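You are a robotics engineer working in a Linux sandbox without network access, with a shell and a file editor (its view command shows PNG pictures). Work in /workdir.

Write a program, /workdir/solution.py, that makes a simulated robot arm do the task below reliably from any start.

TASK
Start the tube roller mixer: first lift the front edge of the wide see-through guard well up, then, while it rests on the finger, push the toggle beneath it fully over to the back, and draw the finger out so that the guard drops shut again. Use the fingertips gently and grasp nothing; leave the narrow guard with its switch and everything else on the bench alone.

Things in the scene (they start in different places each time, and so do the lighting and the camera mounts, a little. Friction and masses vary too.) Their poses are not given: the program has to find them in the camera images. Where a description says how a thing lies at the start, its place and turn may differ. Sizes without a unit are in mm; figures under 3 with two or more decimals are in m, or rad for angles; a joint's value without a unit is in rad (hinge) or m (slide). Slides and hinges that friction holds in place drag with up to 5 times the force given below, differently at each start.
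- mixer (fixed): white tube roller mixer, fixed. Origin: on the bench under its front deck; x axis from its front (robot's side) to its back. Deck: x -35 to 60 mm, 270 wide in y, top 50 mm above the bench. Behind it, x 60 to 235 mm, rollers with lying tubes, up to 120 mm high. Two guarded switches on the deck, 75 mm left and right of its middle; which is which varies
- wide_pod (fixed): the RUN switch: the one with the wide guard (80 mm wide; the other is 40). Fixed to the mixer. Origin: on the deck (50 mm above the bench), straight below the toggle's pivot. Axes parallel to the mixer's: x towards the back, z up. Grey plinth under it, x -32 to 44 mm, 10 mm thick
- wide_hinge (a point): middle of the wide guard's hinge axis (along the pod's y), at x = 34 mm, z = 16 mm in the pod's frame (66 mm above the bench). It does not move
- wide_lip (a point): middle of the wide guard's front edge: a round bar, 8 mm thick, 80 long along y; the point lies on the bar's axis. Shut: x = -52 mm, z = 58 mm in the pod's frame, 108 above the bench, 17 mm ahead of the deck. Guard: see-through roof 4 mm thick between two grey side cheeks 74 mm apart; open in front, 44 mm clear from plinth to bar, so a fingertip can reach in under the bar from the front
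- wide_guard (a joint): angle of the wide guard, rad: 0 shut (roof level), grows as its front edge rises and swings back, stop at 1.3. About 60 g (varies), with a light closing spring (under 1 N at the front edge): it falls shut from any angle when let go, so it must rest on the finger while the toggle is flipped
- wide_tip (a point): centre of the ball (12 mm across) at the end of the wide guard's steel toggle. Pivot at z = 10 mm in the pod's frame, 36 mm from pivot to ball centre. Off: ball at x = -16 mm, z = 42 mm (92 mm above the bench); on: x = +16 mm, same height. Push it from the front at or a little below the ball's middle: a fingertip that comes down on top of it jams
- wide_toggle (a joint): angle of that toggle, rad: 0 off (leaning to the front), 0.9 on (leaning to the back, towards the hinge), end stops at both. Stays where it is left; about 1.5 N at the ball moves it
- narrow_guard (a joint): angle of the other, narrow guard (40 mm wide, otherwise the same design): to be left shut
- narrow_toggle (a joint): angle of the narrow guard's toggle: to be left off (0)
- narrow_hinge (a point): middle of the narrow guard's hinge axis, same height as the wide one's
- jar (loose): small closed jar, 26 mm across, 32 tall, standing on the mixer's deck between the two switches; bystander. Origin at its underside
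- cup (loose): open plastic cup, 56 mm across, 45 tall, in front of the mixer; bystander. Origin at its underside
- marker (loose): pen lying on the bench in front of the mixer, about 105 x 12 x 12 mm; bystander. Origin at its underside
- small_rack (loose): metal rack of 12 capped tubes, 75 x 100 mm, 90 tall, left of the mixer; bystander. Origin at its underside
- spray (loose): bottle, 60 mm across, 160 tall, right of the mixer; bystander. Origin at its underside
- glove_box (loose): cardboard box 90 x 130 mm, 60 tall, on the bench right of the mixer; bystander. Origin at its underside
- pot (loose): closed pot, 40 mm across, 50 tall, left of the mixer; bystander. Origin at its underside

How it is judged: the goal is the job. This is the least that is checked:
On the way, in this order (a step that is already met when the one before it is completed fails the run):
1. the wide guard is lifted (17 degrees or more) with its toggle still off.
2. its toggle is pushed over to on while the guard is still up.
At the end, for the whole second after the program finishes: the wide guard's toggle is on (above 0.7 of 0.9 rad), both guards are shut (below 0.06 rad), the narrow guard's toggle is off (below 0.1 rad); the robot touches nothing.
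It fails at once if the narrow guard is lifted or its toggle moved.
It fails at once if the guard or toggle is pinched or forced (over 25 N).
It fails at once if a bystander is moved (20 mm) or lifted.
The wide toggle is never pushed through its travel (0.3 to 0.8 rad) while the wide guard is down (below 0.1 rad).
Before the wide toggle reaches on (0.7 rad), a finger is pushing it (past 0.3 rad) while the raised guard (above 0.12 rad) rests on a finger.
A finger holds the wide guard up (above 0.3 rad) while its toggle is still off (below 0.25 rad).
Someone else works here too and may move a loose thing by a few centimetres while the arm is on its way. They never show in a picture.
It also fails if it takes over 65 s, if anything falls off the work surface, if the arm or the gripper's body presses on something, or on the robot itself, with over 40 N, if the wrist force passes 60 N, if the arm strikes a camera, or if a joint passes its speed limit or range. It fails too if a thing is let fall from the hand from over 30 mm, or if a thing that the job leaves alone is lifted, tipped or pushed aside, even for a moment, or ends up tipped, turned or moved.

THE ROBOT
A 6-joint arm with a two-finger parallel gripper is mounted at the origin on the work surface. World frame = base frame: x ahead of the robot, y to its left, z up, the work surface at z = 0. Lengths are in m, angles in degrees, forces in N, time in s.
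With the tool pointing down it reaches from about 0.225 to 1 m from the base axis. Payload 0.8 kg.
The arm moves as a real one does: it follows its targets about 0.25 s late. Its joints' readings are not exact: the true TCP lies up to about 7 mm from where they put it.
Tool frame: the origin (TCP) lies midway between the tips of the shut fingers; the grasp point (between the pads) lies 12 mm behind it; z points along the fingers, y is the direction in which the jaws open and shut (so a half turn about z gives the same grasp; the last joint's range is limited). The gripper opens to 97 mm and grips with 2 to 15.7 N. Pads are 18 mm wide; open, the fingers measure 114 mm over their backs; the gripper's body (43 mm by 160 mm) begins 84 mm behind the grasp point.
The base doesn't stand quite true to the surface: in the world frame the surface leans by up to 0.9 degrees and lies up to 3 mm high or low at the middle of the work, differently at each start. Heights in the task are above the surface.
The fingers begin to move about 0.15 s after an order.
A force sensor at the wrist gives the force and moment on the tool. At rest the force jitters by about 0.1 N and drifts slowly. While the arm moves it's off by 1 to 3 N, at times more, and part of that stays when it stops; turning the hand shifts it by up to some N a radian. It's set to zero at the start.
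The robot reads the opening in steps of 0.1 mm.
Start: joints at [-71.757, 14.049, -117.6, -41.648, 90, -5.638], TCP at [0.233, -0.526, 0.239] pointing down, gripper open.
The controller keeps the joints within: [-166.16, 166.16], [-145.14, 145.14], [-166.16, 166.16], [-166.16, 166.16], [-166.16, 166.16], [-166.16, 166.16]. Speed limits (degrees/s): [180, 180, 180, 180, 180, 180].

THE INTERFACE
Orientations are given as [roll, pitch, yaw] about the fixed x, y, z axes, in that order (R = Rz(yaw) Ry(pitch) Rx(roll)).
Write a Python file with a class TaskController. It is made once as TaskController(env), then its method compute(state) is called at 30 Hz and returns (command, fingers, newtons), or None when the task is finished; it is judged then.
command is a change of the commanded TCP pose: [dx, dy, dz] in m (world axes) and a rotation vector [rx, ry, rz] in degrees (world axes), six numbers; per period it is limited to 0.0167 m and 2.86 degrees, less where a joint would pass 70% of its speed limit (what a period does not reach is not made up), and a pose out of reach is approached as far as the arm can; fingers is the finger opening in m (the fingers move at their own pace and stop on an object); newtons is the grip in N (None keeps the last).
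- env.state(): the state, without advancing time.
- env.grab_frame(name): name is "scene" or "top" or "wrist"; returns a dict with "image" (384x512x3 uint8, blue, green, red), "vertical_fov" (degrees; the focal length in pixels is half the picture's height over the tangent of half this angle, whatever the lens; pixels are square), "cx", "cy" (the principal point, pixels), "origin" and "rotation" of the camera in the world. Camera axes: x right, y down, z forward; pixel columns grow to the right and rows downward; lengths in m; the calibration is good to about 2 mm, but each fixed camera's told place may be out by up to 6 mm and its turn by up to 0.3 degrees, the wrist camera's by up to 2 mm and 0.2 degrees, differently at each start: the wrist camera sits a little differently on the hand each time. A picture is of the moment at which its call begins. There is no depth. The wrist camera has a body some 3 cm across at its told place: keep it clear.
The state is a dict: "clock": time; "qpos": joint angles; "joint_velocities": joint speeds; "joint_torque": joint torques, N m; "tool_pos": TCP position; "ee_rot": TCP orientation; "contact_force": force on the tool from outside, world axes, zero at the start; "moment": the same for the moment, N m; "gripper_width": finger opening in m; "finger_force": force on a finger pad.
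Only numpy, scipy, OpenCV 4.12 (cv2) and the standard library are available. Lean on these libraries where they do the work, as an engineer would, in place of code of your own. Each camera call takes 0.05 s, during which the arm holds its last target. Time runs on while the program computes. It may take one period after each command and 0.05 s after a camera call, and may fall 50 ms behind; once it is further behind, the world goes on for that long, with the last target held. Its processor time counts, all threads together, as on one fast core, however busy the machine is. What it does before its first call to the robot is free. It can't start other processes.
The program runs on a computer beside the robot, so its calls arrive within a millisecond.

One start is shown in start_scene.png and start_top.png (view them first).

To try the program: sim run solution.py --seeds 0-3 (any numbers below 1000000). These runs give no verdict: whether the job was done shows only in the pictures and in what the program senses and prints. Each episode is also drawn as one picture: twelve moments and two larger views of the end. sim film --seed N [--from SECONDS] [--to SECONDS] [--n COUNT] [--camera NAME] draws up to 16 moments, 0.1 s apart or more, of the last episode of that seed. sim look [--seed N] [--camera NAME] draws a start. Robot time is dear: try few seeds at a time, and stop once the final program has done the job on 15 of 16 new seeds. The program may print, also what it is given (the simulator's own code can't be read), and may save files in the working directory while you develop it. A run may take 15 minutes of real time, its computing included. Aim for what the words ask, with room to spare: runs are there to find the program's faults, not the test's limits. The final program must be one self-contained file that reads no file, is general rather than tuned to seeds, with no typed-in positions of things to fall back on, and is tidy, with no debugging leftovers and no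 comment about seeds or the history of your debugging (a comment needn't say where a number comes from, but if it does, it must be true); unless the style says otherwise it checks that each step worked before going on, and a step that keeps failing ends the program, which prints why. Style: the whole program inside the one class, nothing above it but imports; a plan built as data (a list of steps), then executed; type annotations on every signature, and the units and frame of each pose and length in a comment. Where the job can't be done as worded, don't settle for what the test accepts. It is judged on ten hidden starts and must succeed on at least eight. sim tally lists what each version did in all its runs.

View /workdir/start_scene.png

View /workdir/start_top.png

```bash
cd /workdir; ls -la; sim --help; sim run --help; sim look --help; sim film --help; python -V; nproc
```

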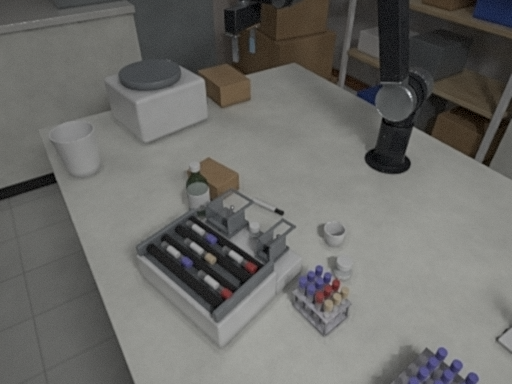

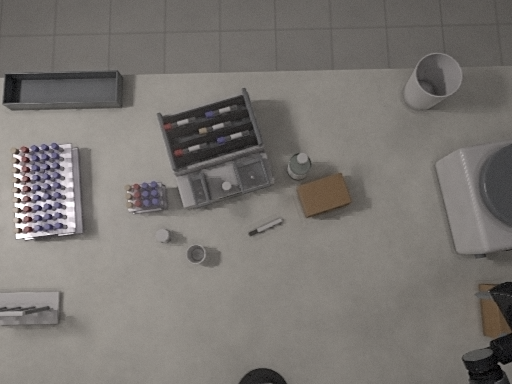

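```text
total 520
drwxr-xr-x  3 agent agent   4096 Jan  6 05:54 .
drwxr-xr-x 23 root  root    4096 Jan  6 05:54 ..
drwxr-xr-x  2 agent agent   4096 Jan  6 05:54 pics
-rw-r--r--  1 agent agent 263305 Jan  1  1970 start_scene.png
-rw-r--r--  1 agent agent 252329 Jan  1  1970 start_top.png
usage: sim [-h] {run,look,film,tally} ...

positional arguments:
  {run,look,film,tally}

options:
  -h, --help            show this help message and exit
usage: sim run [-h] [--seeds SEEDS] [--film] program

positional arguments:
  program

options:
  -h, --help     show this help message and exit
  --seeds SEEDS
  --film
usage: sim look [-h] [--seed SEED] [--camera CAMERA]

options:
  -h, --help       show this help message and exit
  --seed SEED
  --camera CAMERA
usage: sim film [-h] [--seed SEED] [--from START] [--to STOP] [--n N]
                [--camera CAMERA]

options:
  -h, --help       show this help message and exit
  --seed SEED
  --from START
  --to STOP
  --n N
  --camera CAMERA
Python 3.13.15
4
```

```bash
cd /workdir; for s in 1 2 3; do sim look --seed $s --camera top; done; sim look --seed 1 --camera wrist; sim look --seed 1; ls pics; python -c "import cv2,scipy,numpy; print(cv2.__version__,scipy.__version__,numpy.__version__)"; pip list 2>/dev/null; sim tally
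```

```text
picture: /workdir/pics/look_1.png
picture: /workdir/pics/look_2.png
picture: /workdir/pics/look_3.png
picture: /workdir/pics/look_4.png
picture: /workdir/pics/look_5.png
look_1.png
look_2.png
look_3.png
look_4.png
look_5.png
4.12.0 1.16.1 2.3.5
no runs yet
```

```bash
cd /workdir; cat > probe0.py <<'E'
import numpy as np, cv2, pickle, time
class TaskController:
    def __init__(self, env):
        self.env=env
    def compute(self, s):
        d={n:self.env.grab_frame(n) for n in ("scene","top","wrist")}
        d['state']=s
        for n in ("scene","top","wrist"):
            print(n,{k:np.round(v,4).tolist() for k,v in d[n].items() if k!='image'})
        print(s)
        pickle.dump(d,open(f'data/start_{time.time_ns()}.pkl','wb'))
        return None
E
mkdir -p data; sim run probe0.py --seeds 0-7; ls data; python -c "
import cv2,numpy as np
im=[cv2.imread(f'pics/look_{i}.png') for i in range(1,6)]
print([i.shape for i in im])
cv2.imwrite('m.png',np.vstack([np.hstack(im[:2]),np.hstack(im[2:4])]))"
```

View /workdir/m.png

```text
seed 0: ran (1.45 s)
  peaks (forces smoothed over 0.04 s; joint_speed as a share of its limit): {'wrist_N': 0.01, 'joint_speed': 0.0}
  printed:
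    scene {'vertical_fov': 52.8073, 'cx': 255.5554, 'cy': 189.6886, 'origin': [0.9038, 0.6699, 0.7711], 'rotation': [-132.2525, -0.7226, 151.0079]}
    top {'vertical_fov': 48.7822, 'cx': 256.8351, 'cy': 197.3639, 'origin': [0.355, -0.0104, 1.2182], 'rotation': [-170.4502, 0.3736, -90.4188]}
    wrist {'vertical_fov': 58.0399, 'cx': 254.8962, 'cy': 192.2707, 'origin': [0.2522, -0.5942, 0.39], 'rotation': [164.7542, 0.064, -156.0816]}
    {'clock': 0.0, 'qpos': array([ -71.75851135,   14.08218872, -117.63919264,  -41.6052844 ,
             90.00028871,   -5.64176712]), 'joint_velocities': array([ 0.1049214 , -0.05359527, -0.24881016, -0.10240251, -0.18152287,
           -0.01805847]), 'joint_torque': array([-3.28735310e-02, -1.83609024e+01,  8.02317729e+00, -1.52105062e+00,
           -5.89101130e-03,  1.11216521e-02]), 'tool_pos': array([ 0.23259792, -0.52529028,  0.23775273]), 'ee_rot': array([-1.79988299e+02,  1.15506205e-01, -6.61167327e+01]), 'contact_force': array([0., 0., 0.]), 'moment': array([-4.06850435e-05, -5.72451560e-04,  3.46281902e-04]), 'finger_force': 0.0, 'gripper_width': 0.09652}
seed 1: ran (1.45 s)
  peaks (forces smoothed over 0.04 s; joint_speed as a share of its limit): {'wrist_N': 0.02, 'joint_speed': 0.0}
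  printed:
    scene {'vertical_fov': 52.8073, 'cx': 255.5554, 'cy': 189.6886, 'origin': [0.9154, 0.6555, 0.7193], 'rotation': [-131.0509, -0.9147, 149.6979]}
    top {'vertical_fov': 48.7822, 'cx': 256.8351, 'cy': 197.3639, 'origin': [0.3526, 0.0114, 1.2389], 'rotation': [-170.6549, 0.1812, -91.1421]}
    wrist {'vertical_fov': 58.0399, 'cx': 254.8962, 'cy': 192.2707, 'origin': [0.2522, -0.5942, 0.39], 'rotation': [164.7542, 0.0634, -156.0825]}
    {'clock': 0.0, 'qpos': array([ -71.75752477,   14.08400273, -117.6415136 ,  -41.60704238,
             90.00013293,   -5.63699653]), 'joint_velocities': array([-0.03924049,  0.04330053, -0.18738451,  0.0407259 ,  0.24649845,
            0.18803541]), 'joint_torque': array([  0.18843465, -18.49606508,   8.00548026,  -1.51437674,
             0.03335076,   0.02587962]), 'tool_pos': array([ 0.23260224, -0.52527378,  0.23772082]), 'ee_rot': array([-1.79988231e+02,  1.17887971e-01, -6.61205163e+01]), 'contact_force': array([0., 0., 0.]), 'moment': array([0.00663504, 0.0044231 , 0.00250016]), 'finger_force': 0.0, 'gripper_width': 0.09652}
seed 2: ran (1.45 s)
  peaks (forces smoothed over 0.04 s; joint_speed as a share of its limit): {'wrist_N': 0.01, 'joint_speed': 0.0}
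  printed:
    scene {'vertical_fov': 52.8073, 'cx': 255.5554, 'cy': 189.6886, 'origin': [0.921, 0.6746, 0.7562], 'rotation': [-131.4144, 0.9729, 150.1042]}
    top {'vertical_fov': 48.7822, 'cx': 256.8351, 'cy': 197.3639, 'origin': [0.3453, 0.0144, 1.241], 'rotation': [-170.0657, -0.981, -89.1769]}
    wrist {'vertical_fov': 58.0399, 'cx': 254.8962, 'cy': 192.2707, 'origin': [0.2522, -0.5942, 0.39], 'rotation': [164.7563, 0.064, -156.0814]}
    {'clock': 0.0, 'qpos': array([ -71.75410679,   14.0838682 , -117.63838085,  -41.60532284,
             89.99895665,   -5.63556685]), 'joint_velocities': array([-0.08211635, -0.09142026,  0.10300121,  0.17669466,  0.147951  ,
           -0.18950457]), 'joint_torque': array([-8.30030917e-02, -1.36024470e+01,  1.00844091e+01, -1.52256704e+00,
           -5.35606775e-03, -2.00315519e-02]), 'tool_pos': array([ 0.23263576, -0.52528036,  0.23774248]), 'ee_rot': array([-1.79989556e+02,  1.16463512e-01, -6.61185283e+01]), 'contact_force': array([0., 0., 0.]), 'moment': array([-0.00010186,  0.00096393,  0.00072689]), 'finger_force': 0.0, 'gripper_width': 0.09652}
seed 3: ran (1.45 s)
  peaks (forces smoothed over 0.04 s; joint_speed as a share of its limit): {'wrist_N': 0.01, 'joint_speed': 0.0}
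  printed:
    scene {'vertical_fov': 52.8073, 'cx': 255.5554, 'cy': 189.6886, 'origin': [0.911, 0.6638, 0.7562], 'rotation': [-131.962, 0.9797, 150.2236]}
    top {'vertical_fov': 48.7822, 'cx': 256.8351, 'cy': 197.3639, 'origin': [0.3432, 0.0052, 1.2377], 'rotation': [-171.0762, 0.6238, -88.6628]}
    wrist {'vertical_fov': 58.0399, 'cx': 254.8962, 'cy': 192.2707, 'origin': [0.2522, -0.5942, 0.39], 'rotation': [164.7548, 0.0646, -156.0811]}
    {'clock': 0.0, 'qpos': array([ -71.75546468,   14.08388435, -117.64136885,  -41.60549758,
             90.00381685,   -5.63795268]), 'joint_velocities': array([-0.10661315,  0.10363207,  0.0221938 ,  0.09422807, -0.02532832,
           -0.11666128]), 'joint_torque': array([-2.08003927e-01, -1.86433203e+01,  7.95076386e+00, -1.48678137e+00,
            2.07907999e-03, -3.96834169e-03]), 'tool_pos': array([ 0.23263262, -0.52525692,  0.23771918]), 'ee_rot': array([-1.79984437e+02,  1.18801334e-01, -6.61174999e+01]), 'contact_force': array([0., 0., 0.]), 'moment': array([-0.0052234 ,  0.00081813,  0.00398193]), 'finger_force': 0.0, 'gripper_width': 0.09652}
seed 4: ran (1.45 s)
  peaks (forces smoothed over 0.04 s; joint_speed as a share of its limit): {'wrist_N': 0.01, 'joint_speed': 0.0}
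  printed:
    scene {'vertical_fov': 52.8073, 'cx': 255.5554, 'cy': 189.6886, 'origin': [0.9263, 0.6941, 0.7475], 'rotation': [-130.0495, -0.0465, 148.8206]}
    top {'vertical_fov': 48.7822, 'cx': 256.8351, 'cy': 197.3639, 'origin': [0.3492, 0.0005, 1.2447], 'rotation': [-170.3461, 0.6326, -89.3281]}
    wrist {'vertical_fov': 58.0399, 'cx': 254.8962, 'cy': 192.2707, 'origin': [0.2522, -0.5942, 0.39], 'rotation': [164.7562, 0.0633, -156.0823]}
    {'clock': 0.0, 'qpos': array([ -71.75699438,   14.08417955, -117.63856334,  -41.60405153,
             90.00058622,   -5.63807408]), 'joint_velocities': array([-0.02882067,  0.04932456, -0.05505329, -0.16128813, -0.10842244,
            0.03682854]), 'joint_torque': array([ 1.46903294e-01, -1.86031438e+01,  1.00053571e+01, -1.50754255e+00,
           -2.14283877e-02, -1.52461660e-02]), 'tool_pos': array([ 0.23261302, -0.52528424,  0.23773467]), 'ee_rot': array([-1.79987756e+02,  1.18059575e-01, -6.61189083e+01]), 'contact_force': array([0., 0., 0.]), 'moment': array([ 0.00092659, -0.00173303,  0.00810974]), 'finger_force': 0.0, 'gripper_width': 0.09652}
seed 5: ran (1.45 s)
  peaks (forces smoothed over 0.04 s; joint_speed as a share of its limit): {'wrist_N': 0.01, 'joint_speed': 0.0}
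  printed:
    scene {'vertical_fov': 52.8073, 'cx': 255.5554, 'cy': 189.6886, 'origin': [0.9102, 0.6544, 0.7563], 'rotation': [-131.6738, -1.4593, 152.7062]}
    top {'vertical_fov': 48.7822, 'cx': 256.8351, 'cy': 197.3639, 'origin': [0.3475, 0.0064, 1.2269], 'rotation': [-170.6896, -0.218, -90.9206]}
    wrist {'vertical_fov': 58.0399, 'cx': 254.8962, 'cy': 192.2707, 'origin': [0.2522, -0.5942, 0.39], 'rotation': [164.7562, 0.0639, -156.0815]}
    {'clock': 0.0, 'qpos': array([ -71.7557625 ,   14.08186564, -117.63951522,  -41.60820199,
             90.00157761,   -5.6403455 ]), 'joint_velocities': array([ 0.06546787,  0.22894403, -0.08946378, -0.18943765,  0.07143389,
            0.00654324]), 'joint_torque': array([-7.13071754e-02, -1.84047526e+01,  1.00796159e+01, -1.50108017e+00,
           -3.65533695e-02,  1.29782901e-02]), 'tool_pos': array([ 0.23263016, -0.52528531,  0.2377609 ]), 'ee_rot': array([-1.79987306e+02,  1.12475858e-01, -6.61154061e+01]), 'contact_force': array([0., 0., 0.]), 'moment': array([-0.00780474, -0.00274501, -0.00066585]), 'finger_force': 0.0, 'gripper_width': 0.09652}
seed 6: ran (1.45 s)
  peaks (forces smoothed over 0.04 s; joint_speed as a share of its limit): {'wrist_N': 0.01, 'joint_speed': 0.0}
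  printed:
    scene {'vertical_fov': 52.8073, 'cx': 255.5554, 'cy': 189.6886, 'origin': [0.9134, 0.6685, 0.7557], 'rotation': [-131.7518, -0.6353, 150.46]}
    top {'vertical_fov': 48.7822, 'cx': 256.8351, 'cy': 197.3639, 'origin': [0.3875, -0.007, 1.2341], 'rotation': [-171.9699, -0.0356, -89.2746]}
    wrist {'vertical_fov': 58.0399, 'cx': 254.8962, 'cy': 192.2707, 'origin': [0.2522, -0.5942, 0.39], 'rotation': [164.7564, 0.0632, -156.0823]}
    {'clock': 0.0, 'qpos': array([ -71.75930998,   14.08178459, -117.63924544,  -41.60632726,
             89.99766721,   -5.63586358]), 'joint_velocities': array([-0.11141998,  0.18454671, -0.01077044, -0.10680917, -0.03311627,
            0.07221685]), 'joint_torque': array([ 1.22301992e-01, -1.84899411e+01,  1.00528535e+01, -1.48415263e+00,
            2.98960925e-02,  1.24136238e-02]), 'tool_pos': array([ 0.2325825 , -0.52529983,  0.23775903]), 'ee_rot': array([-1.79991057e+02,  1.14377405e-01, -6.61234351e+01]), 'contact_force': array([0., 0., 0.]), 'moment': array([ 0.00096534, -0.00522305,  0.00360149]), 'finger_force': 0.0, 'gripper_width': 0.09652}
seed 7: ran (1.45 s)
  peaks (forces smoothed over 0.04 s; joint_speed as a share of its limit): {'wrist_N': 0.02, 'joint_speed': 0.0}
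  printed:
    scene {'vertical_fov': 52.8073, 'cx': 255.5554, 'cy': 189.6886, 'origin': [0.8927, 0.6502, 0.7358], 'rotation': [-131.3226, 1.0372, 150.641]}
    top {'vertical_fov': 48.7822, 'cx': 256.8351, 'cy': 197.3639, 'origin': [0.3254, -0.0139, 1.2204], 'rotation': [-169.2635, 1.362, -88.3019]}
    wrist {'vertical_fov': 58.0399, 'cx': 254.8962, 'cy': 192.2707, 'origin': [0.2522, -0.5942, 0.39], 'rotation': [164.7563, 0.0642, -156.0812]}
    {'clock': 0.0, 'qpos': array([ -71.75757258,   14.08393623, -117.63982868,  -41.60887776,
             90.00154066,   -5.63975655]), 'joint_velocities': array([-0.0867699 ,  0.01404844,  0.00664796,  0.0123876 ,  0.16329556,
           -0.13011416]), 'joint_torque': array([ -0.1547491 , -13.59086787,  10.0627386 ,  -1.45957966,
            -0.02971476,  -0.03868878]), 'tool_pos': array([ 0.2326133 , -0.52529229,  0.2377395 ]), 'ee_rot': array([-1.79987176e+02,  1.14179619e-01, -6.61178048e+01]), 'contact_force': array([0., 0., 0.]), 'moment': array([ 0.00615498, -0.00214536, -0.00568291]), 'finger_force': 0.0, 'gripper_width': 0.09652}
8 run
start_1799214920703184191.pkl
start_1799214920999904829.pkl
start_1799214921009001029.pkl
start_1799214921753553009.pkl
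start_1799214925506773634.pkl
start_1799214925913137229.pkl
start_1799214926374401940.pkl
start_1799214926632884115.pkl
[(384, 512, 3), (384, 512, 3), (384, 512, 3), (384, 512, 3), (384, 512, 3)]
```

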